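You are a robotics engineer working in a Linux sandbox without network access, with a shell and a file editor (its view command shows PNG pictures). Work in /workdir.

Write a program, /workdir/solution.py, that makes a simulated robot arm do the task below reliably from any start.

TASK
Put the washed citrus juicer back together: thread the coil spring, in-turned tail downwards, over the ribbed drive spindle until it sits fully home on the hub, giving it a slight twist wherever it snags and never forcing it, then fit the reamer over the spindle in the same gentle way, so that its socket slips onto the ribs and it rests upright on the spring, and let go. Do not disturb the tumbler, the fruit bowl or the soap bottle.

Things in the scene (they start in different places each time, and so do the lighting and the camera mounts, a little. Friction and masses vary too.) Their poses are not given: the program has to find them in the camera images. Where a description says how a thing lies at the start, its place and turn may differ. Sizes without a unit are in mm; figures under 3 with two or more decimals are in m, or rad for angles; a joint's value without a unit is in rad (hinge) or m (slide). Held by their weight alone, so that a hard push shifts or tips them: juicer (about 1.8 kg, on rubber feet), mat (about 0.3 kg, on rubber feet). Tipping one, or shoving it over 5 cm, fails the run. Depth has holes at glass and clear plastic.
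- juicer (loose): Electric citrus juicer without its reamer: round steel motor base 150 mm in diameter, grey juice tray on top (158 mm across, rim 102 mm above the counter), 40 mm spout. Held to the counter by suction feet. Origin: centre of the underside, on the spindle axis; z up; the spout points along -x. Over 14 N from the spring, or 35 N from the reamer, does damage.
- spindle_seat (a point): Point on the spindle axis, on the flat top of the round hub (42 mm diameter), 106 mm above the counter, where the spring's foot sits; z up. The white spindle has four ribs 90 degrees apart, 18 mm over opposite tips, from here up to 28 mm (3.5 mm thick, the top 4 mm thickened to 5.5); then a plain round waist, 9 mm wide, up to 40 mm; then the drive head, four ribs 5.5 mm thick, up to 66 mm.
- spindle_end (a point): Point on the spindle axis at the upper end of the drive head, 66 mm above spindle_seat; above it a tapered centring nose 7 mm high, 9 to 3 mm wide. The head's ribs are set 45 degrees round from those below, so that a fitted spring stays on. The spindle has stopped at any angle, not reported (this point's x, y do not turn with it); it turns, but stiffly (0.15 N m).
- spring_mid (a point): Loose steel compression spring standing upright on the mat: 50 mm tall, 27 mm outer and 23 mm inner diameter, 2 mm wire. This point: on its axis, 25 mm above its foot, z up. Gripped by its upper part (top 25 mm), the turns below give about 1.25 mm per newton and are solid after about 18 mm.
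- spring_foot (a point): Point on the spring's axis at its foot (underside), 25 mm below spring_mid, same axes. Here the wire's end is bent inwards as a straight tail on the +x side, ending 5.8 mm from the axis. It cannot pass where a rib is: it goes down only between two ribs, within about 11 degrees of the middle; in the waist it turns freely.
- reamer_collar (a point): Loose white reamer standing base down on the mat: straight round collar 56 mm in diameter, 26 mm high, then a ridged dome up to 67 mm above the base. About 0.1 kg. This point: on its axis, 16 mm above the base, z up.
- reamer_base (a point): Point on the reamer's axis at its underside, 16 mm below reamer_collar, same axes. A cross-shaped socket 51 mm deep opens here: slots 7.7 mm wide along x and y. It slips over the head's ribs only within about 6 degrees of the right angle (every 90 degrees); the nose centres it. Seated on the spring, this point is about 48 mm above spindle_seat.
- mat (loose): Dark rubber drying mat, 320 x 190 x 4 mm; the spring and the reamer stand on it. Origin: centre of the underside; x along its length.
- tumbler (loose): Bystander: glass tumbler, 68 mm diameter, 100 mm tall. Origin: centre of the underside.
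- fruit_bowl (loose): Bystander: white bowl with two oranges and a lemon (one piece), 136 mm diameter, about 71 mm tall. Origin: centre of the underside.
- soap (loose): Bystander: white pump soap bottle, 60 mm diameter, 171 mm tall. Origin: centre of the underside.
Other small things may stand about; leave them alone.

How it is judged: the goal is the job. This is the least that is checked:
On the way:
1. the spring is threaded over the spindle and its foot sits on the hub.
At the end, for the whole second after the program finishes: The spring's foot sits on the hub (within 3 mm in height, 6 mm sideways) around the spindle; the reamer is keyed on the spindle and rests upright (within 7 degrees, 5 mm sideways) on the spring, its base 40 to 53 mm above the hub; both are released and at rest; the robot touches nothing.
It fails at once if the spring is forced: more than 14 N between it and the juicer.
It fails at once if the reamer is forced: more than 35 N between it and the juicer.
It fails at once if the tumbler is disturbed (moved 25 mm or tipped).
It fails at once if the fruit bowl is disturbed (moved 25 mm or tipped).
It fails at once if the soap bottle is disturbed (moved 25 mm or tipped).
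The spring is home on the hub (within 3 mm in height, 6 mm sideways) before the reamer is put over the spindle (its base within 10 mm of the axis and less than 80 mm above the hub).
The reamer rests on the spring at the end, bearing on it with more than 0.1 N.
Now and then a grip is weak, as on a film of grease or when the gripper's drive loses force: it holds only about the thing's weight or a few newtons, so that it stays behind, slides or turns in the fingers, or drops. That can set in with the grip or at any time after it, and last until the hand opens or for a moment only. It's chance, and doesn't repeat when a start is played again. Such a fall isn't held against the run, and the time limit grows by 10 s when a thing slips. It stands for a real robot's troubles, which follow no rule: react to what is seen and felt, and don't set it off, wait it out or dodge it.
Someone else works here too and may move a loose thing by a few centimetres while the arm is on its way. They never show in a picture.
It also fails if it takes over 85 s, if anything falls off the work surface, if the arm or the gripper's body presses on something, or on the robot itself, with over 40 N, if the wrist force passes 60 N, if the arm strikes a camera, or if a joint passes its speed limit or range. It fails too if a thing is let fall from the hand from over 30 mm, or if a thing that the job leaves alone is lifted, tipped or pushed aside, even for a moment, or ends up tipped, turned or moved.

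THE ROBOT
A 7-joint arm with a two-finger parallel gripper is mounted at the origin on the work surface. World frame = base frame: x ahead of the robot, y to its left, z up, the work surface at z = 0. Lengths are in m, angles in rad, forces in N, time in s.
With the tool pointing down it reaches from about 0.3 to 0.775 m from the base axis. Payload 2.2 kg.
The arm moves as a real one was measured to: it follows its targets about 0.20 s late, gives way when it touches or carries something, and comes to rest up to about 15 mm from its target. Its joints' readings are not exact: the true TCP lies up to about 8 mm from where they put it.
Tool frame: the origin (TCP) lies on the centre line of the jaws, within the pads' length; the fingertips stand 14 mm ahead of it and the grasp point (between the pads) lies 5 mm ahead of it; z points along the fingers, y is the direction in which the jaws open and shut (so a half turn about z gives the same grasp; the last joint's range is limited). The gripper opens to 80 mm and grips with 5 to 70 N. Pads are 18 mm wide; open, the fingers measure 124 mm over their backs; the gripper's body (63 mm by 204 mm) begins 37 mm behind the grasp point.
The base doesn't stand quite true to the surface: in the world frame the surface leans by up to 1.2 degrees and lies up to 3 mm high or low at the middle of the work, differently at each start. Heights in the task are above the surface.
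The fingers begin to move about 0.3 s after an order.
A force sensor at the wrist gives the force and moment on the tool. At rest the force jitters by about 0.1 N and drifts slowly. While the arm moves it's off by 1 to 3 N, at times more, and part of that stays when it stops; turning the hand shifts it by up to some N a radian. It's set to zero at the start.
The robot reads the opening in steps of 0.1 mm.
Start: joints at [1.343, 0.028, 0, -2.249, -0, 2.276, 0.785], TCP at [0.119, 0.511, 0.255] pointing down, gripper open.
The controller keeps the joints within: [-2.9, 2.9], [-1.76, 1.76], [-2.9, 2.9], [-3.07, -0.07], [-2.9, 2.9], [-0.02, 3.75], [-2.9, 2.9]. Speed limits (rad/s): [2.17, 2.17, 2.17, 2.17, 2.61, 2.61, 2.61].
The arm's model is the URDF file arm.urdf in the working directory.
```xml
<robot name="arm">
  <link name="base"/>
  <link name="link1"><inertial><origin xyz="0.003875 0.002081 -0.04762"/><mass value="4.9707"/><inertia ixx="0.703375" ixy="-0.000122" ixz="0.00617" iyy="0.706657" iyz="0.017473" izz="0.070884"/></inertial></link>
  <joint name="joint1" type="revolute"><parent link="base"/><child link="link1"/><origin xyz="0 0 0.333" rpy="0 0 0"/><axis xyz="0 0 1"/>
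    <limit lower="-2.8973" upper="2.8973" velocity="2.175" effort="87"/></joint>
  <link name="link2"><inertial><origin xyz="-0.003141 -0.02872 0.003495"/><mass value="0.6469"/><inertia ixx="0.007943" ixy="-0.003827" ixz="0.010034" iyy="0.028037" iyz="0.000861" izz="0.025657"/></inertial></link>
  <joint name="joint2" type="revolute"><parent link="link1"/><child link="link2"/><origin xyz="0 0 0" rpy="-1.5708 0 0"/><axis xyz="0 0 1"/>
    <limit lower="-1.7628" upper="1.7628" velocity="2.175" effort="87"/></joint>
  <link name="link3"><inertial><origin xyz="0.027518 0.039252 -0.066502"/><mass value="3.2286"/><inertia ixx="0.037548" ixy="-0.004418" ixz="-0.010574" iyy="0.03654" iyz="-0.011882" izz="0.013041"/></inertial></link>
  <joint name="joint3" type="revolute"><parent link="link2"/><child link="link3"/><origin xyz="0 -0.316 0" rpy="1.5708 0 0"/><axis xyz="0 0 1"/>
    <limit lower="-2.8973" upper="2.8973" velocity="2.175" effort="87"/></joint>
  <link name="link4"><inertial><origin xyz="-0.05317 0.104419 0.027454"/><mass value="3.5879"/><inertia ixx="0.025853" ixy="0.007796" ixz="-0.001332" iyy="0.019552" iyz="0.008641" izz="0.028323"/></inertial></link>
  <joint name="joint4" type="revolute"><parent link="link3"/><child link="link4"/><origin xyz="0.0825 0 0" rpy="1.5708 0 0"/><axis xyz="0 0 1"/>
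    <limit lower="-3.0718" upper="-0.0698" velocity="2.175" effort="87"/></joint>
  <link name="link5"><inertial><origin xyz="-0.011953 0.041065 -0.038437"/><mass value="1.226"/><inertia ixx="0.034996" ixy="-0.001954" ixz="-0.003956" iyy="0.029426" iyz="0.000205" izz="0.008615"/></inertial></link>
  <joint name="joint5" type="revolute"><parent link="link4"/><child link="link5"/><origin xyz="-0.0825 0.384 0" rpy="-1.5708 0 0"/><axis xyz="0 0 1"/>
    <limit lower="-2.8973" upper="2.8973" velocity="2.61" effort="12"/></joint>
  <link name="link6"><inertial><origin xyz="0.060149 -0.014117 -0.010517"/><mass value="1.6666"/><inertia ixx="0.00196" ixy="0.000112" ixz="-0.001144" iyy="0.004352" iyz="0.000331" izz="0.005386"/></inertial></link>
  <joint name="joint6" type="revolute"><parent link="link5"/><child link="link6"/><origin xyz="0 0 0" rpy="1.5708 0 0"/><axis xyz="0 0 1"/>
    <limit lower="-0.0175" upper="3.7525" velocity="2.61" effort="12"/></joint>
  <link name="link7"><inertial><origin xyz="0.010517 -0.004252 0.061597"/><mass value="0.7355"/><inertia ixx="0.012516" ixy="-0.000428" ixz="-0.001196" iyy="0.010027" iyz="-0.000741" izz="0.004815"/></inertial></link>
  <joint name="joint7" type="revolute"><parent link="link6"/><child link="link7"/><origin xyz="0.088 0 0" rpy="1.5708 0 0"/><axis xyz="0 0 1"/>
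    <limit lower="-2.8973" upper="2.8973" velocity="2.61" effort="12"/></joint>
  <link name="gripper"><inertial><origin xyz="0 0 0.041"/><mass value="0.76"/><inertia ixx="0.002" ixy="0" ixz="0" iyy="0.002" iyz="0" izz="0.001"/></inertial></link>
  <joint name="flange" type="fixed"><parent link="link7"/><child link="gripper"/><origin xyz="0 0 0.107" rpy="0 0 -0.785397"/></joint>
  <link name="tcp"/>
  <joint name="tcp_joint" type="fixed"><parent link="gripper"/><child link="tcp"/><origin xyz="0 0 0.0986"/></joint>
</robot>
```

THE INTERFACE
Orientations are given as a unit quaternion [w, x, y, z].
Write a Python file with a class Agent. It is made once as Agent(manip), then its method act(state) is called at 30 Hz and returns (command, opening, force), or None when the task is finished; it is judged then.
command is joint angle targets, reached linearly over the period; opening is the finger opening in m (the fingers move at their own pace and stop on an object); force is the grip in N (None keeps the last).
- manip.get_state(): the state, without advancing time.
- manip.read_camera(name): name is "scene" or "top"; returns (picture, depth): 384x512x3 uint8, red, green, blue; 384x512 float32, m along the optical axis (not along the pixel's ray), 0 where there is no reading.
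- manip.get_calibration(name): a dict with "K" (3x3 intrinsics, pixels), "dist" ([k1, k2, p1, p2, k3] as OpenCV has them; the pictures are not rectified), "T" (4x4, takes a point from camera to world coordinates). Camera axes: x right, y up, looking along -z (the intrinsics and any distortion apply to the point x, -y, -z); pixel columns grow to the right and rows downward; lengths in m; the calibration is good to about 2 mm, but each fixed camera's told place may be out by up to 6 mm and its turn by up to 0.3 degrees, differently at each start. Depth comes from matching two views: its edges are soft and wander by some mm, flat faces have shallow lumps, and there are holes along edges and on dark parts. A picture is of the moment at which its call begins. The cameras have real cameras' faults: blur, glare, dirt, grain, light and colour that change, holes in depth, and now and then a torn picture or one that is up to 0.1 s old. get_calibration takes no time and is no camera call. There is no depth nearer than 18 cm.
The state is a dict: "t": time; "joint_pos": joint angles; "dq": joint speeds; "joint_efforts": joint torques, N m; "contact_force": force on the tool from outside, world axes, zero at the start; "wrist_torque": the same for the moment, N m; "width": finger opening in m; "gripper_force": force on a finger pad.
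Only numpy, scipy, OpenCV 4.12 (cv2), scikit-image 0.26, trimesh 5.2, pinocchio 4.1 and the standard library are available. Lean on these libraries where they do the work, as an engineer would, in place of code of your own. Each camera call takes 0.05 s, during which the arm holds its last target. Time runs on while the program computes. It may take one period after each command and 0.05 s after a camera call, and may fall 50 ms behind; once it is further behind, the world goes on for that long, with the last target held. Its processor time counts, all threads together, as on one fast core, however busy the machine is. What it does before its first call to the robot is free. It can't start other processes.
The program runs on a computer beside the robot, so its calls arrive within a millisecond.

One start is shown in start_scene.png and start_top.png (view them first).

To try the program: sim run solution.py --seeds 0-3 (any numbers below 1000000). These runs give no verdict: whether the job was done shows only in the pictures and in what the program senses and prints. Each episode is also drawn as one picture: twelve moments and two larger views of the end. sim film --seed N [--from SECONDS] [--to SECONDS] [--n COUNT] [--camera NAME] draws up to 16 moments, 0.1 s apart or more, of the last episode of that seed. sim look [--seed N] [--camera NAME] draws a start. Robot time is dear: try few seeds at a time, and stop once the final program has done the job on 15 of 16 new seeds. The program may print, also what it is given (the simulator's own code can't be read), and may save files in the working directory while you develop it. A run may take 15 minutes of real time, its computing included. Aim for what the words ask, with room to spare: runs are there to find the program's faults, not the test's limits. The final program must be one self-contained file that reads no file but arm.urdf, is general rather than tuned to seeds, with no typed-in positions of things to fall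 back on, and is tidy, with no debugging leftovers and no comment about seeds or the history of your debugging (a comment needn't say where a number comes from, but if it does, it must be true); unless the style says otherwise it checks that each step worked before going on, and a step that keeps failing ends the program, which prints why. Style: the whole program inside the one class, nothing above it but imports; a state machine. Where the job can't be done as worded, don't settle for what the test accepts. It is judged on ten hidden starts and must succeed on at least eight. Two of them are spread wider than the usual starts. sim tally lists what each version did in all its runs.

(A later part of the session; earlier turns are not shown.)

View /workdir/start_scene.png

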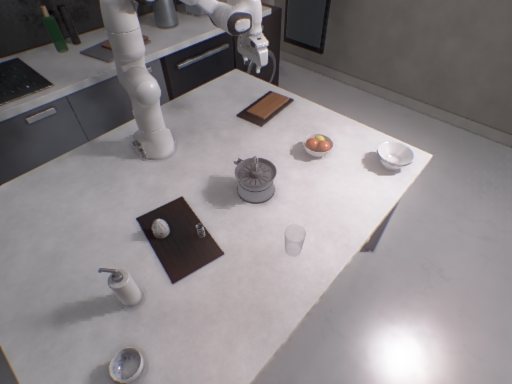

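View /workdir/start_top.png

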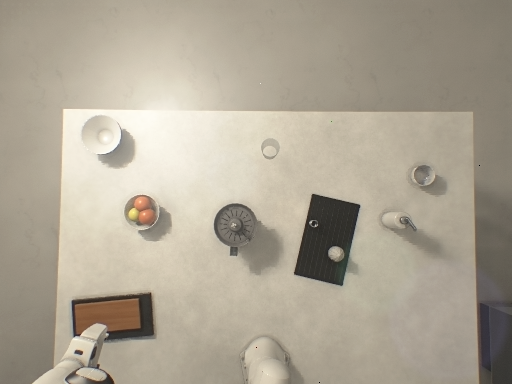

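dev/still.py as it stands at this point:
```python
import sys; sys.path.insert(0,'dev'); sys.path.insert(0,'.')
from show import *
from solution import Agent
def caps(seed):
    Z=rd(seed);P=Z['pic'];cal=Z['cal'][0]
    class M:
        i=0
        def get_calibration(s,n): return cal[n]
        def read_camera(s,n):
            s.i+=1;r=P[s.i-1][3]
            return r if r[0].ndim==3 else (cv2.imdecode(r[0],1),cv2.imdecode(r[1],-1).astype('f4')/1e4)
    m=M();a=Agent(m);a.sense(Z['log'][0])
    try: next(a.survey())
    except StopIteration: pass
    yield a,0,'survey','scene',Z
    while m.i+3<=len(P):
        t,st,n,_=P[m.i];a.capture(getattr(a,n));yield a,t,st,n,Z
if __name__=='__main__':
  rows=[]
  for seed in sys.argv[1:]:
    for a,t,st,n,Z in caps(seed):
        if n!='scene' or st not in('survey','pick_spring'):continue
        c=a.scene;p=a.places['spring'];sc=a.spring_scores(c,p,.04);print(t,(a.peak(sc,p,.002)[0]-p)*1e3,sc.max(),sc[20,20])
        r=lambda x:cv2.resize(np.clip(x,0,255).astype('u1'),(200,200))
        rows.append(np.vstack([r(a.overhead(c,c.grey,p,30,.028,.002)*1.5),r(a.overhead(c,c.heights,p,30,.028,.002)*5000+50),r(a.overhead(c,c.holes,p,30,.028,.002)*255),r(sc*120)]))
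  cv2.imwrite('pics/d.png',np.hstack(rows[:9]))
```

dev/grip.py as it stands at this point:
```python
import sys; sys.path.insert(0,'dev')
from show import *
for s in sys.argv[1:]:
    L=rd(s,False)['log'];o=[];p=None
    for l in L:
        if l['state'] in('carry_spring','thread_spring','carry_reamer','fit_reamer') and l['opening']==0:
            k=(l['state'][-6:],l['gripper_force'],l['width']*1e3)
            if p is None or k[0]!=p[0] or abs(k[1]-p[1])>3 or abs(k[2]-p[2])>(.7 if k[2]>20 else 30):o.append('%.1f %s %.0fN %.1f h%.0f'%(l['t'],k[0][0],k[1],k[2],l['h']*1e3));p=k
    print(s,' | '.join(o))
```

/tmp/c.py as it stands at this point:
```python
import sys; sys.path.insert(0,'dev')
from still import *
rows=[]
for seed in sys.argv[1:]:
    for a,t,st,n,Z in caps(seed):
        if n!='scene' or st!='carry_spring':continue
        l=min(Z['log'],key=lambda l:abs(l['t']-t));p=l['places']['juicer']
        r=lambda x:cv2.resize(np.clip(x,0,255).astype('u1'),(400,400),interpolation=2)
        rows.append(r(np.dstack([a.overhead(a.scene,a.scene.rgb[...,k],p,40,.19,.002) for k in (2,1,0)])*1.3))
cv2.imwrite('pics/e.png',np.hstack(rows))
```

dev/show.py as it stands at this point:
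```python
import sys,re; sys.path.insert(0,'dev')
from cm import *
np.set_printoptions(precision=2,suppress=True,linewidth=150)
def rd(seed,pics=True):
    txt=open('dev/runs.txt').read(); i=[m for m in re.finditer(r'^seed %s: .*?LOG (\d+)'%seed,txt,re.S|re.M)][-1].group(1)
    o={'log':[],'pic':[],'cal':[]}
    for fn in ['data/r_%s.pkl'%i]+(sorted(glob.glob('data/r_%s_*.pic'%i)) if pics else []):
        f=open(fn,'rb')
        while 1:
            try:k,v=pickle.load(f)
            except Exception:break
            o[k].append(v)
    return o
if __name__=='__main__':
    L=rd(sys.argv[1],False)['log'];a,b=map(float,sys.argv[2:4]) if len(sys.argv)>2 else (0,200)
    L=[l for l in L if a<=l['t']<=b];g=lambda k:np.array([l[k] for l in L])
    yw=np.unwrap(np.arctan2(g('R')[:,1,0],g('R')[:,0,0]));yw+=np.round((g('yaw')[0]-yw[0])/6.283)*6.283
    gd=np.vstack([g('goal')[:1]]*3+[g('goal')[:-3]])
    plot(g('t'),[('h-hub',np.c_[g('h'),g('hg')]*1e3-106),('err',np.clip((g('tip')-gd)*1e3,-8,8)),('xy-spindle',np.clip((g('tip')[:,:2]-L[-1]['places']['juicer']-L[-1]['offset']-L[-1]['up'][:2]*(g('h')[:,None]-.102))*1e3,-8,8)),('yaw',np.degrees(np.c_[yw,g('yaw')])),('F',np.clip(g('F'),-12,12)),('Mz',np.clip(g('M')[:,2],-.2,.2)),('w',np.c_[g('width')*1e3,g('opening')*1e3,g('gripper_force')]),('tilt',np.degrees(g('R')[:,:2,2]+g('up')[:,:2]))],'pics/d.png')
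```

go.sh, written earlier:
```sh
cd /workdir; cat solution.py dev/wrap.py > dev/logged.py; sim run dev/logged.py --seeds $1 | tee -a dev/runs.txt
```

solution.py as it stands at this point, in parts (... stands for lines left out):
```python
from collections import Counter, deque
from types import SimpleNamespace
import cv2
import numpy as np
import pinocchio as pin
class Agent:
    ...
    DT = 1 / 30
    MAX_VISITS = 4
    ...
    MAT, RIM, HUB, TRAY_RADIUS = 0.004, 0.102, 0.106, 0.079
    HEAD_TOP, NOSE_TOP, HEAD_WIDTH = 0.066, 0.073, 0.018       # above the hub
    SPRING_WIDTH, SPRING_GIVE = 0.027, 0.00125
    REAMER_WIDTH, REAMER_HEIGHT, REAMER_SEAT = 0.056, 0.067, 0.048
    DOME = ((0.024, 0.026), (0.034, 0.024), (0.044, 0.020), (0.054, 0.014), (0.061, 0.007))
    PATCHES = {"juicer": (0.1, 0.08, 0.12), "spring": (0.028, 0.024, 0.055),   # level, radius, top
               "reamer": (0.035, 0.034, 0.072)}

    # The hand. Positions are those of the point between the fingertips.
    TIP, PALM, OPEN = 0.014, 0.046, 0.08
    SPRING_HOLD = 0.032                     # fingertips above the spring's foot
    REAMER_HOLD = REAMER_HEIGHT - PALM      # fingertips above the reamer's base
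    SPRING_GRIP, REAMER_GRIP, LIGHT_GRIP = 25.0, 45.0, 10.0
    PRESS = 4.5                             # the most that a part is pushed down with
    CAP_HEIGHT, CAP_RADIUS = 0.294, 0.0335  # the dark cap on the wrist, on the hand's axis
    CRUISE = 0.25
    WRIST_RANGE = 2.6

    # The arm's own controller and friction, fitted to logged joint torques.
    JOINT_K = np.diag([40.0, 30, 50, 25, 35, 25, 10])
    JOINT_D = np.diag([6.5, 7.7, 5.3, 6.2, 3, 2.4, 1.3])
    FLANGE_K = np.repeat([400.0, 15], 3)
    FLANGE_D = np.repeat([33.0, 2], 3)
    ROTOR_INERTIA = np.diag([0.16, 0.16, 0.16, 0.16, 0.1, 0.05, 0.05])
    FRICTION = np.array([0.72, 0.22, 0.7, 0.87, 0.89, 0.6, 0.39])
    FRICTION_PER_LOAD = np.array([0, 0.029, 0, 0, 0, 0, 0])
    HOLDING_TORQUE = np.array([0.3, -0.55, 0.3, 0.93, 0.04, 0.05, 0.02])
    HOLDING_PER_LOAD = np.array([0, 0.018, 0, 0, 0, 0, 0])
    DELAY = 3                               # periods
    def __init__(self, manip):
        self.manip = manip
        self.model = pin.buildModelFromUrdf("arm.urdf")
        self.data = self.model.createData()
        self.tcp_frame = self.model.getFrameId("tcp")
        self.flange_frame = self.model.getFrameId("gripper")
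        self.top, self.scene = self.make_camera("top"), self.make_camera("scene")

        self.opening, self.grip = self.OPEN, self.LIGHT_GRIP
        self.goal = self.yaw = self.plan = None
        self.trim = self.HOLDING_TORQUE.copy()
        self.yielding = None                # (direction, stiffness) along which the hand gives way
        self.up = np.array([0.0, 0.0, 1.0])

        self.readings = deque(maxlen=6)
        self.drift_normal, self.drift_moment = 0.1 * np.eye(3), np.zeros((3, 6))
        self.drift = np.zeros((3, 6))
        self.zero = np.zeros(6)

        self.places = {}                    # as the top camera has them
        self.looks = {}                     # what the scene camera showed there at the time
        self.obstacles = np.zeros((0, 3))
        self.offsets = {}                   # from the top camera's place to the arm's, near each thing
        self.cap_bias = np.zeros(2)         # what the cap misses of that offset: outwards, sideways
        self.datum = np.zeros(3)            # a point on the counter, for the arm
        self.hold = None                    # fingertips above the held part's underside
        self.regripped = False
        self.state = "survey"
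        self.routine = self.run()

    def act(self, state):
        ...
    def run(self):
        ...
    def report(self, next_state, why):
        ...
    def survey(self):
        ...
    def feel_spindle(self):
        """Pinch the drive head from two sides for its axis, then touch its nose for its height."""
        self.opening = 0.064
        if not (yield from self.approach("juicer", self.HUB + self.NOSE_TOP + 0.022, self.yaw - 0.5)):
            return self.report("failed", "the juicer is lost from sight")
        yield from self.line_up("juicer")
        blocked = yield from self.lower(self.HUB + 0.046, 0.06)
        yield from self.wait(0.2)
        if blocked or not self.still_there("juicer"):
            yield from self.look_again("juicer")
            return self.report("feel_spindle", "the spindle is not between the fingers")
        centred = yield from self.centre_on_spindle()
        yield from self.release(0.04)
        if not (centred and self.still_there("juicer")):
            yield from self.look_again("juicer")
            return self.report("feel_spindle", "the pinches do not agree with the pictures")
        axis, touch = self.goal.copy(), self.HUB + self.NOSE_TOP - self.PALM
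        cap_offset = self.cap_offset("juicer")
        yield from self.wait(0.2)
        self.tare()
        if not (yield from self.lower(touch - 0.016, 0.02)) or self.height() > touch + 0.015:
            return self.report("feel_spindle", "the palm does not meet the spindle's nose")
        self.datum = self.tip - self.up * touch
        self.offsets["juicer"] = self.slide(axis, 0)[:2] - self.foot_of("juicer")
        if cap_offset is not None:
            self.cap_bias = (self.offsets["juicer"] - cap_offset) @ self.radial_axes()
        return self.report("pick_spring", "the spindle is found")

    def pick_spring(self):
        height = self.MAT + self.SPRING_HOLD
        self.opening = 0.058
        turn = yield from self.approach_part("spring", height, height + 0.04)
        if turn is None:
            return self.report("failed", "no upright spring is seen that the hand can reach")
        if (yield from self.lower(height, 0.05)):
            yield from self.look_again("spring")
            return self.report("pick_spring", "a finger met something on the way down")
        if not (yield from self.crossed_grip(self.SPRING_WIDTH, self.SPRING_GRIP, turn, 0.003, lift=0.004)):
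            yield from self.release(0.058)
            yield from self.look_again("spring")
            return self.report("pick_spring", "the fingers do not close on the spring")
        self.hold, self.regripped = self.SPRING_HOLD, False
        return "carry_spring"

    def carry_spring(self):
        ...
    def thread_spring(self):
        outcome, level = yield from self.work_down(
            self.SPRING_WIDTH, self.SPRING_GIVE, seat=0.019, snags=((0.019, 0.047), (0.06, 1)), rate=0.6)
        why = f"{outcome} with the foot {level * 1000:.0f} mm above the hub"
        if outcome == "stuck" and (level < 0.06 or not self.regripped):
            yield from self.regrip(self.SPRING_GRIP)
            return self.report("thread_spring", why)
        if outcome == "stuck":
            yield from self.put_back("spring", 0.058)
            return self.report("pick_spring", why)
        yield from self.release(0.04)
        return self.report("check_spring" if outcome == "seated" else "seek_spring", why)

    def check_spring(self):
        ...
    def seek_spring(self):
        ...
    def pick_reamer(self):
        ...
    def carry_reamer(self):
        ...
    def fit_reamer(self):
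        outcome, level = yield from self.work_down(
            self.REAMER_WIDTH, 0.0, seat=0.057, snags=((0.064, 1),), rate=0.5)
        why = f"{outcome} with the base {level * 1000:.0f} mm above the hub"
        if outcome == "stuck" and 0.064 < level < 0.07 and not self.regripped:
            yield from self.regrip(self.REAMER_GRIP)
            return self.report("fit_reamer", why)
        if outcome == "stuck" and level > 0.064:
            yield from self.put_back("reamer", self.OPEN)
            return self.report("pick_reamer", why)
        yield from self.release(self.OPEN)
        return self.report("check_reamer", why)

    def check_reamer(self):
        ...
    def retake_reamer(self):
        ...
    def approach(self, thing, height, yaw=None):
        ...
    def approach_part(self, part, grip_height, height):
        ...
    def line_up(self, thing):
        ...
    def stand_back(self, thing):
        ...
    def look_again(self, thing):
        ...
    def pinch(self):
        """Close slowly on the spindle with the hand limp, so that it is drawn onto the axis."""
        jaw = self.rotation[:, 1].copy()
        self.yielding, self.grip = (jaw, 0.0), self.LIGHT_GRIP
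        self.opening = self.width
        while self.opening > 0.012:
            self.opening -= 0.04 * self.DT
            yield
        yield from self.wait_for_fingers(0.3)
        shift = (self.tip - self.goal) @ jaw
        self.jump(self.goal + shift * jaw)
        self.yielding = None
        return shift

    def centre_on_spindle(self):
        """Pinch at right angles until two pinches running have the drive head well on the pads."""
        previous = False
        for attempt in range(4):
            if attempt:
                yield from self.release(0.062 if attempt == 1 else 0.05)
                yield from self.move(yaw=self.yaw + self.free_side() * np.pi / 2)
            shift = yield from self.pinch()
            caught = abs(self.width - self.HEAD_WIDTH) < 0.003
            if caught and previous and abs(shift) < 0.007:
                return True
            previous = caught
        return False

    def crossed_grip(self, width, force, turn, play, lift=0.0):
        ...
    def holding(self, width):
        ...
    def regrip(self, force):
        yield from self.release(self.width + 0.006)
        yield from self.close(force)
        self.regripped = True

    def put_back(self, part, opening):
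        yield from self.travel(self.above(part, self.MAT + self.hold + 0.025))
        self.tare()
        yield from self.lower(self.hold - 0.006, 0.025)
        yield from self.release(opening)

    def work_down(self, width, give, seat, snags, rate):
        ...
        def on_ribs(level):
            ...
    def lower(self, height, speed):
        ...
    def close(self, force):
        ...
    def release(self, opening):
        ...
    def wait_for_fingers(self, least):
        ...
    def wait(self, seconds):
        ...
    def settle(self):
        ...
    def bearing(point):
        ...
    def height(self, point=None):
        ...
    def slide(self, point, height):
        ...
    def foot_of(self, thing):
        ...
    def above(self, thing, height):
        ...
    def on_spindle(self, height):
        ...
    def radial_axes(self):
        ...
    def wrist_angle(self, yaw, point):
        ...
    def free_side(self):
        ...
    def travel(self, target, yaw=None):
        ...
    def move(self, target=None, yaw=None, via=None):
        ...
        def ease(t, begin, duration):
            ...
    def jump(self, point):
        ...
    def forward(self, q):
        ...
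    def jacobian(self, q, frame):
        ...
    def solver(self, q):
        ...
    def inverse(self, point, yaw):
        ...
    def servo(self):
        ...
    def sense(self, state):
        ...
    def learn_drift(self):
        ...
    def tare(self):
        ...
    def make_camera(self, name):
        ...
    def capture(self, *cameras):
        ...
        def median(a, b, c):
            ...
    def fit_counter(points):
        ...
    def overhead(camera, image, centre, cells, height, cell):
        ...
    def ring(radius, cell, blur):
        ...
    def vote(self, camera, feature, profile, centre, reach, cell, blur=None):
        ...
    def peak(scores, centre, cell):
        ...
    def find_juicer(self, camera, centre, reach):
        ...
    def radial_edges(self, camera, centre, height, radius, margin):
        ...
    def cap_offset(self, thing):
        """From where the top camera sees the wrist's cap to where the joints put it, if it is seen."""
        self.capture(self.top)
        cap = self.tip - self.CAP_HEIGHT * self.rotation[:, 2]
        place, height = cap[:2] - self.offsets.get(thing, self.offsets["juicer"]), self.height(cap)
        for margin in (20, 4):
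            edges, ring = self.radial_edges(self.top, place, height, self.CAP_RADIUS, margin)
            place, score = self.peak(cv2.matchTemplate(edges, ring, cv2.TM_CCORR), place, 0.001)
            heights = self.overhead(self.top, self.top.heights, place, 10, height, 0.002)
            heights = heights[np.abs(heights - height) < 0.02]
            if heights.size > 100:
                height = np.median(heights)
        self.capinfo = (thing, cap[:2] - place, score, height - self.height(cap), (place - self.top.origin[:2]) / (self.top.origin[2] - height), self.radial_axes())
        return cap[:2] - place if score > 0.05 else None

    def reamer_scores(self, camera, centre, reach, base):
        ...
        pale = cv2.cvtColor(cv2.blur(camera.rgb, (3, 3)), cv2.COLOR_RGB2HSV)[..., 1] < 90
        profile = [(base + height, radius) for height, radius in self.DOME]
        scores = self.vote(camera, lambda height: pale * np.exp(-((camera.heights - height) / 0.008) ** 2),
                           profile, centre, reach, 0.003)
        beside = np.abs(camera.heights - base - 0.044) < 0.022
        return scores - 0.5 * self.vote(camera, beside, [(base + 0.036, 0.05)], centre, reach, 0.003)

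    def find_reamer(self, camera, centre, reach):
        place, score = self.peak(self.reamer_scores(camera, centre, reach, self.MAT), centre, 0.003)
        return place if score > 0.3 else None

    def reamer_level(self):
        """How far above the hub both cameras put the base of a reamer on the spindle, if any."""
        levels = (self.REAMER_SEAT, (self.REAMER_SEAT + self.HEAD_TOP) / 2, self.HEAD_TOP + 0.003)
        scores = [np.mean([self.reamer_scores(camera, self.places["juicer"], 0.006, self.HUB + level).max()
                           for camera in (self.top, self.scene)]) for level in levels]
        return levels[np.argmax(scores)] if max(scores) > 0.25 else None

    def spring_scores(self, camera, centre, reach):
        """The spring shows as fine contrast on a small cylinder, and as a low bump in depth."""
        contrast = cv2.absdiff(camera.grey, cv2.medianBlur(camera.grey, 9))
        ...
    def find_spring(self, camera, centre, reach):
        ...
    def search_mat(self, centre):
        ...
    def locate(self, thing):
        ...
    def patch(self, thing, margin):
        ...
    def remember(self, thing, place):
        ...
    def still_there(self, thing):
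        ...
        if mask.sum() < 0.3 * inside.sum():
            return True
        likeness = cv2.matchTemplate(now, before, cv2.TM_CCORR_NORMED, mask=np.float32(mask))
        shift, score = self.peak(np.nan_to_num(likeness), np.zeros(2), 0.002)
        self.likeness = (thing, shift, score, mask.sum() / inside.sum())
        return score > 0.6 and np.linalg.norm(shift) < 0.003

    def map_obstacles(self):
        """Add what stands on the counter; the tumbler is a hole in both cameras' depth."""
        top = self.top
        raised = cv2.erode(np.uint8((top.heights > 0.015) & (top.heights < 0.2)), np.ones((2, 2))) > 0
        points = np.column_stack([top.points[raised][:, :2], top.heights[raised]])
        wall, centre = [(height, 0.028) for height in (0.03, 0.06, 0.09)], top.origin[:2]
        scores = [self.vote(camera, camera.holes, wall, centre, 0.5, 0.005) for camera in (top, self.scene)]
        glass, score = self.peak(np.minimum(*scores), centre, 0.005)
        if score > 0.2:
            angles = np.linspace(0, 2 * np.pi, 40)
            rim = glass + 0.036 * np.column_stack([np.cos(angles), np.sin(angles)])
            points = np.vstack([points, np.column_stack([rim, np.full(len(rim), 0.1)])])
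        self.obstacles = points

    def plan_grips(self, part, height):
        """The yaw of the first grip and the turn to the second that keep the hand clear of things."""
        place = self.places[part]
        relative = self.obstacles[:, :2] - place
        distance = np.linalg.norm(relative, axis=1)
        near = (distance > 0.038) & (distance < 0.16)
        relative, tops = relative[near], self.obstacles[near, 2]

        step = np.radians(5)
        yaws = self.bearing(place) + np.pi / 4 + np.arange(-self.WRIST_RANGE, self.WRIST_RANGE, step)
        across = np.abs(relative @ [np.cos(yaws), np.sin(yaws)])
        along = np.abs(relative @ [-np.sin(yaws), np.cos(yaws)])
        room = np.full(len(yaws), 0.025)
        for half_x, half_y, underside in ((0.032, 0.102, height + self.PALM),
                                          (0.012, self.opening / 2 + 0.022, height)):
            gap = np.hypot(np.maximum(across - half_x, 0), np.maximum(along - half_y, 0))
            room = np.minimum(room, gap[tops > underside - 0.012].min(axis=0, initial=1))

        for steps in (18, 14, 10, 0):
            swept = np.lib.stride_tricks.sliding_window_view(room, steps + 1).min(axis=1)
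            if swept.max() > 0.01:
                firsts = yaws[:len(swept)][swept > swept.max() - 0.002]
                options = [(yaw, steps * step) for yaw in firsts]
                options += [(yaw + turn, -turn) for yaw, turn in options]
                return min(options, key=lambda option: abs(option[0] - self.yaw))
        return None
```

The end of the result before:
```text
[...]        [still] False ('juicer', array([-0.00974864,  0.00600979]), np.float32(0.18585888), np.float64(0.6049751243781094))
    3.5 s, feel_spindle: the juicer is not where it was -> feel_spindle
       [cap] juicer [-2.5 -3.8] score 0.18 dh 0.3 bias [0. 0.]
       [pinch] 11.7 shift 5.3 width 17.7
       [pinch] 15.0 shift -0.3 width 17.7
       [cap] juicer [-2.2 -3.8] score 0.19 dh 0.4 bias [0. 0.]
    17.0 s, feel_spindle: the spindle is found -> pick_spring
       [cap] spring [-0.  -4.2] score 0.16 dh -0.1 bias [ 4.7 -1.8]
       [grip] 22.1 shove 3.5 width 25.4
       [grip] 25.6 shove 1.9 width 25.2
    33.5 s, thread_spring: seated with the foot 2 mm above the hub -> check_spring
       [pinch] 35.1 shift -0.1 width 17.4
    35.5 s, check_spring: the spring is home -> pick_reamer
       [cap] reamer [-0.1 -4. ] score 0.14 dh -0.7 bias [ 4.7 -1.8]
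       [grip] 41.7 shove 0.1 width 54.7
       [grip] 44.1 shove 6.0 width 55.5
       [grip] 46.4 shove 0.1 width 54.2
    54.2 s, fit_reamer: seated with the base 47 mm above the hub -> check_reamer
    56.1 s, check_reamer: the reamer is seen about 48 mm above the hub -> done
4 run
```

```bash
cd /workdir; cat > /tmp/g.py <<'E'
import sys; sys.path.insert(0,'dev')
from still import *
np.set_printoptions(precision=1)
rows=[];HS=[]
for seed in '11 12 17 18'.split():
    r=[]
    for a,t,st,n,Z in caps(seed):
        if n!='top' or st=='check_reamer':continue
        l=[l for l in Z['log'] if l['t']>=t][0]
        l2=[l for l in Z['log'] if l['t']>t+.1][0];ci=l2['capinfo'] or l['capinfo']
        if ci is None or np.hypot(*l['tip'][:2])<.39:continue
        c=a.top;cap=l['tip']-l['R'][:,2]*.294;p=cap[:2]-ci[1];H=l['h']+.294+ci[3]
        Mx=cv2.getRotationMatrix2D((60,60),-np.degrees(np.arctan2(cap[1],cap[0])),1)
        w=lambda im:cv2.warpAffine(a.overhead(c,im,p,60,H,.001),Mx,(121,121))
        g=w(c.grey);hh=w(c.heights)-H;HS.append(hh)
        r.append(cv2.resize(g.astype('u1'),(300,300)))
    rows.append(np.hstack(r[:4]))
cv2.imwrite('pics/e.png',np.vstack(rows))
m=np.median(HS,0)*1e3;print(m[20:101:5,20:101:5])
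E
python3 /tmp/g.py
```

View /workdir/pics/e.png

```text
[[-204.7  -73.2  -31.3  -15.6   -9.3   -5.4   -3.2   -1.6   -1.4   -2.5   -5.   -11.7  -47.8 -109.  -127.4  -96.6 -208.3]
 [-207.  -104.9  -36.   -11.2   -5.    -1.5    0.3    1.3    1.6    2.2   -0.6   -4.8  -13.   -35.2  -95.  -115.7 -139.6]
 [-237.5  -93.2  -70.4   -6.7   -0.6    2.3    3.     3.8    3.7    3.9    3.4    0.7   -4.7  -15.   -43.9 -138.2 -261.9]
 [-301.7 -104.6 -124.7   -2.2    1.4    3.1    4.     4.8    5.1    4.8    4.2    3.     1.    -5.4  -19.6 -111.5 -358.6]
 [-320.8  -77.   -31.8   -0.2    2.     2.6    4.1    4.     4.3    4.1    4.     3.4    2.1   -0.2   -9.7  -27.6 -219.4]
 [-313.3 -128.4   -4.4    0.4    2.4    2.3    3.4    2.9    2.9    3.5    3.5    3.1    2.7    1.2   -4.4  -18.5  -69.3]
 [-216.5  -50.2   -2.2    1.3    2.     1.8    2.2    2.1    2.2    2.     2.     2.     2.2    1.3   -1.6  -14.4  -68.7]
 [-326.6  -83.9   -2.8    0.6    1.4    0.7    0.9    1.     0.9    1.1    1.4    1.2    1.1    0.8   -1.4  -10.3  -64.5]
 [-340.6 -141.5   -3.1   -0.2   -0.    -0.6   -0.1   -0.6   -0.1   -0.1    0.1    0.1   -0.1   -0.1   -2.9  -10.8  -60.4]
 [-343.3 -174.4   -6.1   -1.4   -0.9   -0.9   -1.    -0.7   -1.3   -1.    -0.6   -1.1   -0.9   -1.5   -4.1  -23.9  -69.1]
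 [-356.3 -235.   -37.7   -3.4   -2.1   -2.1   -2.    -1.5   -1.9   -1.9   -1.5   -1.7   -2.2   -3.1   -5.9  -20.9 -123.4]
 [-360.3 -350.9 -176.5   -8.7   -4.4   -3.5   -3.1   -2.5   -2.9   -3.1   -3.2   -2.8   -3.9   -5.7  -19.7  -75.6 -232. ]
 [-359.9 -351.5 -294.7  -45.1   -6.9   -5.4   -3.9   -3.9   -4.    -4.2   -4.8   -4.8   -6.2  -10.9  -57.1 -261.3 -205.1]
 [-368.5 -365.2 -357.6 -173.8  -12.1   -9.6   -7.8   -6.4   -6.1   -7.1   -7.3   -9.   -13.1 -142.1 -309.7 -254.9 -364.1]
 [-370.3 -372.2 -372.2 -345.3 -211.   -50.1  -15.4  -14.5  -14.   -19.7  -22.5 -125.4 -285.5 -370.8 -371.  -361.2 -369.8]
 [-374.8 -370.1 -370.7 -364.  -369.2 -270.8 -260.8 -321.7 -330.  -366.7 -387.  -379.3 -363.9 -351.9 -368.8 -368.5 -376.5]
 [-381.8 -377.  -376.6 -398.7 -400.6 -367.5 -372.5 -372.2 -361.3 -351.8 -323.8 -333.1 -346.7 -367.  -363.2 -372.4 -383.3]]
```

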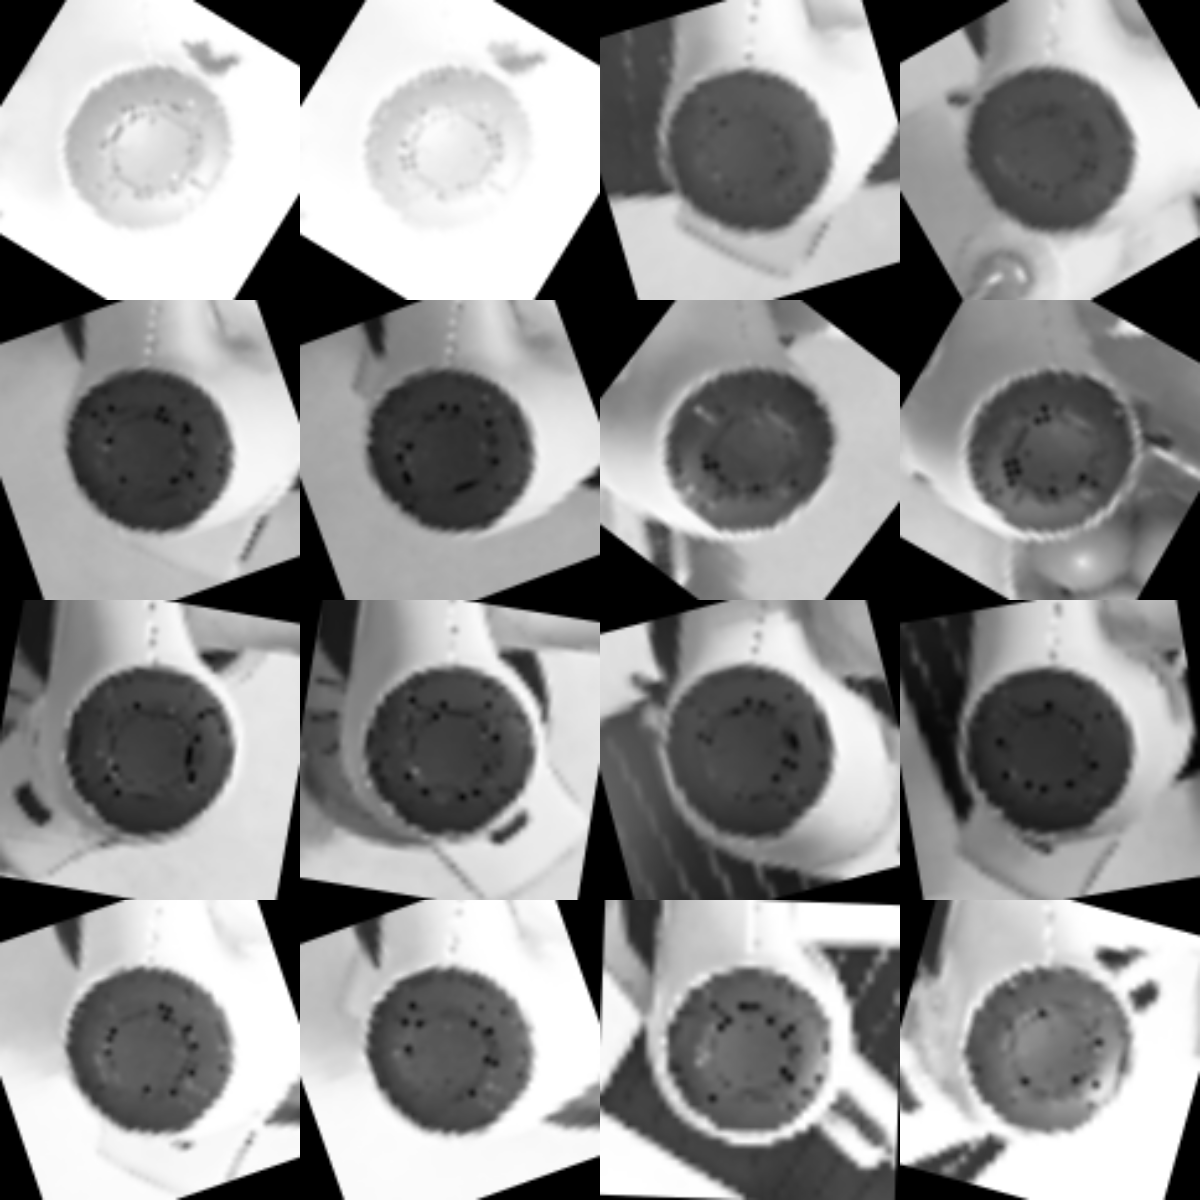

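```bash
cd /workdir; python3 - <<'E'
s=open('solution.py').read()
def rep(a,b):
    global s
    assert s.count(a)==1,(s.count(a),a)
    s=s.replace(a,b)
rep("    CAP_HEIGHT, CAP_RADIUS = 0.294, 0.0335  # the dark cap on the wrist, on the hand's axis\n","    CAP_HEIGHT, CAP_DOME, CAP_RADIUS = 0.293, 0.008, 0.0335     # the dark cap on top of the wrist\n")
rep("self.radial_edges(self.top, place, height, self.CAP_RADIUS, margin)","self.radial_edges(self.top, place, height - self.CAP_DOME, self.CAP_RADIUS, margin)")
rep("if score > 0.05 else None","if score > 0.015 and heights.size > 100 else None")
rep("self.cap_bias = np.zeros(2)         # what the cap misses of that offset: outwards, sideways","self.cap_bias = np.array([0.0045, 0.0])     # the wrist cap off the hand's axis: outwards, sideways")
open('solution.py','w').write(s)
E
bash dev/go.sh 19-26 | grep -v -e LOG -e printed -e drawn -e 'is found' -e 'is home' -e 'cap] juicer' -e 'cap] reamer'; python3 dev/grip.py 11 12 17 18 19 20 21 22 23 24 25 26
```

```text
seed 19: ran (56.58 s, 0.09 s of it while the program computed)
  peaks (forces smoothed over 0.04 s; joint_speed as a share of its limit): {'wrist_N': 4.76, 'joint_speed': 0.75}
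       [pinch] 7.7 shift -0.9 width 17.9
       [pinch] 11.0 shift 3.0 width 17.9
       [cap] spring [-3.8 -5.8] score 0.12 dh -3.2 bias [ 2.2 -2.7]
       [grip] 18.7 shove 2.1 width 24.9
       [grip] 22.2 shove 0.3 width 25.1
    32.9 s, thread_spring: seated with the foot 1 mm above the hub -> check_spring
       [pinch] 34.4 shift -0.0 width 17.6
       [grip] 41.0 shove 0.7 width 56.2
       [grip] 43.4 shove 1.7 width 54.4
    52.6 s, fit_reamer: seated with the base 47 mm above the hub -> check_reamer
    54.8 s, check_reamer: the reamer is seen about 48 mm above the hub -> done
seed 20: ran (58.26 s, 0.09 s of it while the program computed)
  peaks (forces smoothed over 0.04 s; joint_speed as a share of its limit): {'wrist_N': 4.11, 'joint_speed': 0.77}; upsets: ['juicer was moved 26 mm at 2.5 s']
       [still] False ('juicer', array([-0.016,  0.016]), np.float32(0.49014378), np.float64(0.6017910447761194))
    3.5 s, feel_spindle: the juicer is not where it was -> feel_spindle
       [pinch] 13.1 shift -0.0 width 17.9
       [pinch] 16.4 shift 1.9 width 17.9
       [cap] spring [2.3 2.1] score 0.18 dh -3.1 bias [ 3.8 -2.2]
       [grip] 23.9 shove 0.5 width 24.7
       [grip] 27.5 shove 0.3 width 25.2
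    35.8 s, thread_spring: seated with the foot -0 mm above the hub -> check_spring
       [pinch] 37.4 shift -0.1 width 17.8
       [grip] 43.9 shove 0.0 width 54.8
       [grip] 46.3 shove 0.1 width 55.4
    53.7 s, fit_reamer: seated with the base 47 mm above the hub -> check_reamer
    56.5 s, check_reamer: the reamer is seen about 48 mm above the hub -> done
seed 21: ran (52.83 s, 0.12 s of it while the program computed)
  peaks (forces smoothed over 0.04 s; joint_speed as a share of its limit): {'wrist_N': 4.68, 'joint_speed': 0.76}
       [pinch] 6.9 shift -0.6 width 17.9
       [pinch] 10.1 shift -0.6 width 17.9
       [cap] spring [-4.  -5.6] score 0.19 dh -4.0 bias [3.6 0.3]
       [grip] 17.6 shove 3.5 width 25.3
       [grip] 21.1 shove 1.9 width 25.2
    30.0 s, thread_spring: seated with the foot -0 mm above the hub -> check_spring
       [pinch] 31.6 shift 0.0 width 17.8
       [grip] 37.8 shove 0.0 width 55.2
       [grip] 40.1 shove 6.3 width 55.1
       [grip] 42.5 shove 0.1 width 54.8
    49.1 s, fit_reamer: seated with the base 47 mm above the hub -> check_reamer
    51.0 s, check_reamer: the reamer is seen about 48 mm above the hub -> done
seed 22: ran (53.84 s, 0.09 s of it while the program computed)
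  peaks (forces smoothed over 0.04 s; joint_speed as a share of its limit): {'wrist_N': 4.64, 'joint_speed': 0.76}
       [pinch] 7.4 shift -0.1 width 18.0
       [pinch] 10.7 shift 5.5 width 17.9
       [cap] spring [2.7 1. ] score 0.22 dh -3.1 bias [ 1.5 -4.8]
       [grip] 18.3 shove 0.3 width 25.0
       [grip] 21.8 shove 0.3 width 25.1
    31.0 s, thread_spring: seated with the foot 1 mm above the hub -> check_spring
       [pinch] 32.5 shift -0.2 width 16.9
       [grip] 39.2 shove 0.0 width 54.5
       [grip] 41.6 shove 1.1 width 55.5
    49.2 s, fit_reamer: seated with the base 47 mm above the hub -> check_reamer
    52.0 s, check_reamer: the reamer is seen about 48 mm above the hub -> done
seed 23: ran (58.51 s, 0.11 s of it while the program computed)
  peaks (forces smoothed over 0.04 s; joint_speed as a share of its limit): {'wrist_N': 7.9, 'joint_speed': 0.76}; upsets: ['juicer was moved 27 mm at 2.0 s']
       [still] False ('juicer', array([0.016, 0.016]), np.float32(0.62009853), np.float64(0.7699502487562189))
    2.9 s, feel_spindle: the juicer is not where it was -> feel_spindle
       [pinch] 12.6 shift 1.9 width 17.4
       [pinch] 15.9 shift -1.6 width 17.4
       [cap] spring [1.7 1.4] score 0.14 dh -3.1 bias [ 4.3 -2.5]
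       [grip] 23.2 shove 2.1 width 25.0
       [grip] 26.8 shove 0.3 width 25.1
    37.3 s, thread_spring: seated with the foot 0 mm above the hub -> check_spring
       [pinch] 38.9 shift -0.2 width 16.0
       [grip] 45.5 shove 4.3 width 55.7
       [grip] 47.8 shove 1.3 width 55.1
    53.9 s, fit_reamer: seated with the base 47 mm above the hub -> check_reamer
    56.7 s, check_reamer: the reamer is seen about 48 mm above the hub -> done
seed 24: ran (55.82 s, 0.12 s of it while the program computed)
  peaks (forces smoothed over 0.04 s; joint_speed as a share of its limit): {'wrist_N': 4.73, 'joint_speed': 0.76}; upsets: ['juicer was moved 35 mm at 2.6 s']
       [still] False ('juicer', array([-0.0125421 , -0.00851709]), np.float32(0.15795487), np.float64(0.7683582089552239))
    3.6 s, feel_spindle: the juicer is not where it was -> feel_spindle
       [pinch] 11.9 shift 0.0 width 16.1
       [pinch] 15.2 shift 3.6 width 16.1
       [cap] spring [ 6. -9.] score 0.17 dh -3.3 bias [ 3.6 -3.3]
       [grip] 22.9 shove 0.4 width 25.0
       [grip] 26.4 shove 2.0 width 25.0
    35.3 s, thread_spring: seated with the foot 1 mm above the hub -> check_spring
       [pinch] 36.8 shift -0.2 width 17.6
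       [grip] 43.5 shove 0.6 width 56.4
       [grip] 45.9 shove 0.1 width 54.2
    52.1 s, fit_reamer: seated with the base 47 mm above the hub -> check_reamer
    54.0 s, check_reamer: the reamer is seen about 48 mm above the hub -> done
seed 25: ran (52.33 s, 0.11 s of it while the program computed)
  peaks (forces smoothed over 0.04 s; joint_speed as a share of its limit): {'wrist_N': 5.47, 'joint_speed': 0.76}
       [pinch] 7.2 shift 2.8 width 17.9
       [pinch] 10.4 shift 0.9 width 17.9
       [cap] spring [ 3.5 -1.5] score 0.19 dh -3.5 bias [ 6.6 -1.5]
       [grip] 17.6 shove 3.6 width 25.1
       [grip] 21.2 shove 2.1 width 25.0
    31.6 s, thread_spring: seated with the foot 1 mm above the hub -> check_spring
       [pinch] 33.1 shift -0.3 width 17.3
       [grip] 39.1 shove 3.0 width 55.1
       [grip] 41.5 shove 2.8 width 55.3
    48.2 s, fit_reamer: seated with the base 47 mm above the hub -> check_reamer
    50.5 s, check_reamer: the reamer is seen about 48 mm above the hub -> done
seed 26: ran (56.07 s, 0.08 s of it while the program computed)
  peaks (forces smoothed over 0.04 s; joint_speed as a share of its limit): {'wrist_N': 4.26, 'joint_speed': 0.77}
       [pinch] 6.9 shift 0.6 width 17.8
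       [pinch] 10.2 shift 0.1 width 17.8
       [cap] spring [ 6.1 -2. ] score 0.21 dh -3.7 bias [ 4.6 -0.5]
       [grip] 17.6 shove 0.3 width 25.2
       [grip] 21.1 shove 3.8 width 24.9
       [grip] 24.6 shove 0.3 width 25.2
    33.7 s, thread_spring: seated with the foot -1 mm above the hub -> check_spring
       [pinch] 35.3 shift 0.2 width 17.4
       [grip] 41.3 shove 0.0 width 55.5
       [grip] 43.6 shove 6.4 width 54.7
       [grip] 46.0 shove 1.3 width 55.2
    52.4 s, fit_reamer: seated with the base 47 mm above the hub -> check_reamer
    54.3 s, check_reamer: the reamer is seen about 48 mm above the hub -> done
8 run
11 24.1 s 25N 24.9 h36 | 43.1 r 45N 55.2 h25
12 22.2 s 25N 24.9 h36 | 45.4 r 45N 55.3 h26
17 21.1 s 25N 25.1 h36 | 40.2 r 45N 54.6 h27
18 25.6 s 25N 25.2 h36 | 46.4 r 45N 54.2 h25
19 22.2 s 25N 25.1 h36 | 43.4 r 45N 54.4 h25
20 27.5 s 25N 25.2 h36 | 46.3 r 45N 55.4 h27
21 21.1 s 25N 25.2 h36 | 42.5 r 45N 54.8 h27
22 21.8 s 25N 25.1 h36 | 41.6 r 45N 55.5 h25
23 26.8 s 25N 25.1 h36 | 47.8 r 45N 55.1 h26
24 26.4 s 25N 25.0 h36 | 45.9 r 45N 54.2 h26
25 21.2 s 25N 25.0 h36 | 41.5 r 45N 55.3 h27 | 41.6 r 34N 54.2 h27 | 41.6 r 27N 54.3 h27
26 24.6 s 25N 25.2 h36 | 46.0 r 45N 55.2 h27
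```

```bash
cd /workdir; sim tally | tail -7; cat > /tmp/h.py <<'E'
import sys; sys.path.insert(0,'dev')
from still import *
np.set_printoptions(precision=1)
for seed in '19 20 21 22 23 24 25 26'.split():
    a,t,st,n,Z=next(caps(seed));L=Z['log'];p=a.places['reamer']
    e,r=a.radial_edges(a.top,p,.022,.029,8);q=a.peak(cv2.matchTemplate(-e,r,cv2.TM_CCORR),p,.001)
    o=[]
    for i in range(8,len(L)):
        if L[i]['gripper_force']>7>=L[i-1]['gripper_force'] and L[i]['state']=='pick_reamer' and len(o)<2:
            pre=[l for l in L[i-8:i] if l['gripper_force']>.05];jaw=L[i]['R'][:2,1]
            sh=(pre[0]['width']-L[i+2]['width'])/2*1e3 if pre else 0
            f=np.mean([l['F'][:2]@jaw for l in pre])-np.mean([l['F'][:2]@jaw for l in L[i-16:i-9]]) if pre else 0
            o.append('shove %.1f (f %.1f) refine %.1f'%(sh,f,(q[0]-p)@jaw*1e3))
    ci=[l['capinfo'] for l in L if l['capinfo'] and l['capinfo'][0]=='juicer'][-1]
    wall=[(h,.028) for h in(.03,.06,.09)];g=np.minimum(*[a.vote(c,c.holes,wall,a.top.origin[:2],.5,.005) for c in(a.top,a.scene)])
    print(seed,o,'%.2f'%q[1],'| bias',(L[-1]['offset']-ci[1])@ci[5]*1e3,'slope x10',ci[4]@ci[5]*10,'glass %.2f'%g.max())
E
python3 /tmp/h.py
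```

```text
version 4, dev/logged.py: 2 runs, on seeds 0-1; peak wrist force 6 N, highest fall 0 mm, largest shift of a thing to be left alone 0 mm
version 5, dev/logged.py: 8 runs, on seeds 2-9; peak wrist force 8 N, highest fall 0 mm, largest shift of a thing to be left alone 0 mm
version 6, dev/logged.py: 4 runs, on seeds 2,6,8-9; peak wrist force 6 N, highest fall 0 mm, largest shift of a thing to be left alone 0 mm
version 7, dev/logged.py: 8 runs, on seeds 10-17; peak wrist force 10 N, highest fall 22 mm, largest shift of a thing to be left alone 0 mm
version 8, dev/logged.py: 4 runs, on seeds 11-12,17-18; peak wrist force 6 N, highest fall 0 mm, largest shift of a thing to be left alone 0 mm
version 9, dev/logged.py: 8 runs, on seeds 19-26; peak wrist force 8 N, highest fall 0 mm, largest shift of a thing to be left alone 0 mm
The program as it stands hasn't run.
19 ['shove 0.7 (f -0.8) refine -0.8', 'shove 1.7 (f -1.8) refine -0.8'] 0.17 | bias [ 2.2 -2.7] slope x10 [ 1.5 -2.8] glass 0.65
20 ['shove 0.0 (f 0.0) refine 1.5', 'shove 0.0 (f 0.0) refine 0.5'] 0.21 | bias [ 3.8 -2.2] slope x10 [ 2.3 -3.2] glass 0.67
21 ['shove 0.0 (f 0.0) refine 0.5', 'shove 6.3 (f 0.7) refine -0.6'] 0.21 | bias [3.6 0.3] slope x10 [0.2 2.2] glass 0.71
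22 ['shove 0.0 (f 0.0) refine 1.4', 'shove 1.1 (f 1.5) refine 0.3'] 0.12 | bias [ 1.5 -4.8] slope x10 [ 2.2 -1.8] glass 0.73
23 ['shove 4.3 (f -0.6) refine -3.2', 'shove 1.3 (f -1.5) refine 1.0'] 0.16 | bias [ 4.3 -2.5] slope x10 [1.9 1.2] glass 0.73
24 ['shove 0.6 (f -1.1) refine 0.6', 'shove 0.0 (f 0.0) refine 0.4'] 0.19 | bias [ 3.6 -3.3] slope x10 [ 1.3 -3.5] glass 0.71
25 ['shove 3.0 (f -0.9) refine -0.5', 'shove 2.8 (f 0.7) refine 0.9'] 0.18 | bias [ 6.6 -1.5] slope x10 [1.1 0.8] glass 0.75
26 ['shove 0.0 (f 0.0) refine 0.0', 'shove 6.4 (f 0.5) refine 2.6'] 0.24 | bias [ 4.6 -0.5] slope x10 [-0.2  1.9] glass 0.77
```

```bash
cd /workdir; python3 - <<'E'
s=open('solution.py').read()
def rep(a,b):
    global s
    assert s.count(a)==1,(s.count(a),a)
    s=s.replace(a,b)
def between(a,b,new):
    global s
    i=s.index(a);j=s.index(b,i);s=s[:i]+new+s[j:]
rep("0.293, 0.008, 0.0335","0.292, 0.011, 0.0335")
rep("np.array([0.0045, 0.0])     #","np.array([0.004, -0.0018])  #")
rep('''if outcome == "stuck" and (level < 0.06 or not self.regripped):''','''if outcome == "stuck" and level < 0.06:''')
rep("""        self.hold, self.regripped = self.SPRING_HOLD, False""","""        self.hold = self.SPRING_HOLD""")
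rep("""        self.regripped = True
""","")
rep("""            yield from self.regrip(self.REAMER_GRIP)
""","""            yield from self.regrip(self.REAMER_GRIP)
            self.regripped = True
""")
rep("yield from self.lower(self.hold - 0.006, 0.025)","yield from self.lower(self.MAT + 0.004, 0.025)")
rep("self.opening = self.width\n","self.opening = min(self.width, 0.048)\n")
rep("self.release(0.062 if attempt == 1 else 0.05)","self.release(0.056)")
between("    def find_reamer(","    def reamer_level",'''    def find_reamer(self, camera, centre, reach):
        """A dome in depth, refined on its bright outline in the picture."""
        rough, score = self.peak(self.reamer_scores(camera, centre, reach, self.MAT), centre, 0.003)
        if score < 0.3:
            return None
        edges, ring = self.radial_edges(camera, rough, 0.022, 0.029, 5)
        return self.peak(cv2.matchTemplate(-edges, ring, cv2.TM_CCORR), rough, 0.001)[0]

''')
between("    def map_obstacles(","    def plan_grips",'''    def map_obstacles(self):
        """Note what stands on the counter, keeping the older view of what the arm now hides."""
        top = self.top
        clear = [cv2.dilate(np.uint8(camera.heights > 0.2), np.ones((15, 15))) == 0 for camera in (top, self.scene)]
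        self.relief[clear[0]] = np.dstack([top.points[..., :2], top.heights])[clear[0]]
        raised = cv2.erode(np.uint8(self.relief[..., 2] > 0.015), np.ones((2, 2))) > 0

        # The tumbler is a hole in both cameras' depth.
        wall, centre = [(height, 0.028) for height in (0.03, 0.06, 0.09)], top.origin[:2]
        scores = [self.vote(camera, camera.holes & seen, wall, centre, 0.5, 0.005)
                  for camera, seen in zip((top, self.scene), clear)]
        place, score = self.peak(np.minimum(*scores), centre, 0.005)
        if score > (0.5 if len(self.tumbler) else 0.2):
            angles = np.linspace(0, 2 * np.pi, 40)
            self.tumbler = np.append(place, 0.1) + 0.036 * np.column_stack([np.cos(angles), np.sin(angles), 0 * angles])
        self.obstacles = np.vstack([self.relief[raised], self.tumbler])

''')
rep("""        self.obstacles = np.zeros((0, 3))
""","""        self.relief = np.zeros((384, 512, 3), np.float32)           # x, y, height for each top pixel
        self.tumbler = self.obstacles = np.zeros((0, 3))
""")
rep("""        for steps in (18, 14, 10, 0):""","""        for steps, least in ((18, 0.01), (14, 0.008), (10, 0.008), (0, 0.003)):""")
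rep("if swept.max() > 0.01:","if swept.max() > least:")
open('solution.py','w').write(s)
E
cat > dev/fault.py <<'E'

_L = Agent
class Agent(_L):
    """Fault injection: spoil the grip through my own finger commands."""
    MODE = '@@'
    def act(s, st):
        r = super().act(st)
        if r is None: return r
        if not hasattr(s,'_done'): s._done=False; s._until=None; s._seen={}
        s._seen.setdefault(s.state, s.time)
        lvl = s.height()-s.HUB-(s.hold or 0); F=s.force[2]
        trig = {'spring_stay': s.state=='pick_spring' and s.pad_force>20 and getattr(s,'_n_close',0)>=2, 'reamer_stay': s.state=='pick_reamer' and s.pad_force>40,
                'reamer_head': s.state=='fit_reamer' and lvl<.072, 'spring_low': s.state=='thread_spring' and lvl<.04}
        for m in s.MODE.split('+'):
            if trig[m] and m not in s._seen: s._seen[m]=1; s._until=s.time+.6; s._w=s.width+.004; s._jerk=m; print('   [fault]',m,'%.1f'%s.time)
        if s._until and s.time<s._until: return r[0], s._w, r[2]
        if s._until and s.time<s._until+1.2 and s._jerk in('reamer_head','spring_low'):
            return r[0], s._w, r[2]
        return r
    def close(s,f):
        s._n_close=getattr(s,'_n_close',0)+1
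        return (yield from super().close(f))
    def holding(s,w):
        if getattr(s,'_until',None) and s._jerk in('reamer_head','spring_low') and s.time<s._until+1.2 and s.state in('fit_reamer','thread_spring') and s.width>s._w-.001: return False
        return super().holding(w)
E
cat > dev/gof.sh <<'E'
cd /workdir; cat solution.py dev/wrap.py dev/fault.py | sed "s/@@/$1/" > dev/faulty.py; sim run dev/faulty.py --seeds $2 | tee -a dev/runs.txt | grep -v -e LOG -e printed -e drawn -e '\[cap' -e '\[pinch'
E
bash dev/gof.sh spring_stay+reamer_head 19; bash dev/gof.sh spring_low+reamer_stay 22
```

```text
seed 19: ran (66.91 s, 0.17 s of it while the program computed)
  peaks (forces smoothed over 0.04 s; joint_speed as a share of its limit): {'wrist_N': 4.14, 'joint_speed': 0.76}
    12.4 s, feel_spindle: the spindle is found -> pick_spring
       [grip] 18.0 shove 0.5 width 24.9
       [fault] spring_stay 21.4
       [grip] 21.5 shove 0.4 width 25.0
    24.6 s, carry_spring: the spring slipped from the fingers -> carry_spring
       [grip] 32.6 shove 0.4 width 25.0
       [grip] 36.1 shove 1.9 width 25.1
    46.8 s, thread_spring: seated with the foot 1 mm above the hub -> check_spring
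    48.8 s, check_spring: the spring is home -> pick_reamer
       [grip] 55.0 shove 2.5 width 56.1
       [grip] 57.4 shove 0.1 width 54.7
       [fault] reamer_head 61.3
    63.0 s, fit_reamer: dropped with the base 66 mm above the hub -> check_reamer
    65.1 s, check_reamer: the reamer is not seen upright anywhere -> failed
1 run
seed 22: ran (70.45 s, 0.13 s of it while the program computed)
  peaks (forces smoothed over 0.04 s; joint_speed as a share of its limit): {'wrist_N': 5.55, 'joint_speed': 0.76}
    12.2 s, feel_spindle: the spindle is found -> pick_spring
       [grip] 17.2 shove 0.3 width 25.0
       [grip] 20.8 shove 1.9 width 25.1
       [fault] spring_low 25.7
    27.5 s, thread_spring: dropped with the foot 30 mm above the hub -> seek_spring
    34.9 s, seek_spring: the spring fell down the spindle -> check_spring
    36.9 s, check_spring: the spring is home -> pick_reamer
       [grip] 42.9 shove 2.7 width 55.6
       [fault] reamer_stay 45.1
       [grip] 45.2 shove 1.3 width 55.1
    48.1 s, carry_reamer: the reamer slipped from the fingers -> check_reamer
    50.7 s, check_reamer: the reamer is not on the spindle -> pick_reamer
       [grip] 56.3 shove 0.9 width 56.0
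       [grip] 58.7 shove 3.1 width 54.7
    65.8 s, fit_reamer: seated with the base 47 mm above the hub -> check_reamer
    68.7 s, check_reamer: the reamer is seen about 48 mm above the hub -> done
1 run
```

```bash
cd /workdir; cat > /tmp/c.py <<'E'
import sys; sys.path.insert(0,'dev')
from still import *
for a,t,st,n,Z in caps(19):
    if n=='scene' and st=='check_reamer':
        p=a.places['juicer'];r=lambda x:cv2.resize(np.clip(x,0,255).astype('u1'),(400,400),interpolation=2);rows=[]
        for c in(a.top,a.scene):
            rows.append(r(np.dstack([a.overhead(c,c.rgb[...,k],p,50,.19,.002) for k in (2,1,0)])*1.3))
            rows.append(cv2.applyColorMap(r((a.overhead(c,c.heights,p,50,.19,.002)-.1)*1700),20))
            print([round(float(a.reamer_scores(c,p,.006,.106+l).max()),2) for l in(.048,.057,.063,.069)],a.peak(a.reamer_scores(c,p,.03,.172),np.zeros(2),.003))
cv2.imwrite('pics/e.png',np.hstack(rows))
E
python3 /tmp/c.py; python3 dev/show.py 19 58 66
```

View /workdir/pics/e.png

```text
[0.0, 0.0, 0.0, 0.0] (array([-0.01,  0.03]), np.float32(7.8366867e-07))
[0.0, 0.0, 0.0, 0.0] (array([ 0.01, -0.03]), np.float32(1.591826e-06))
```

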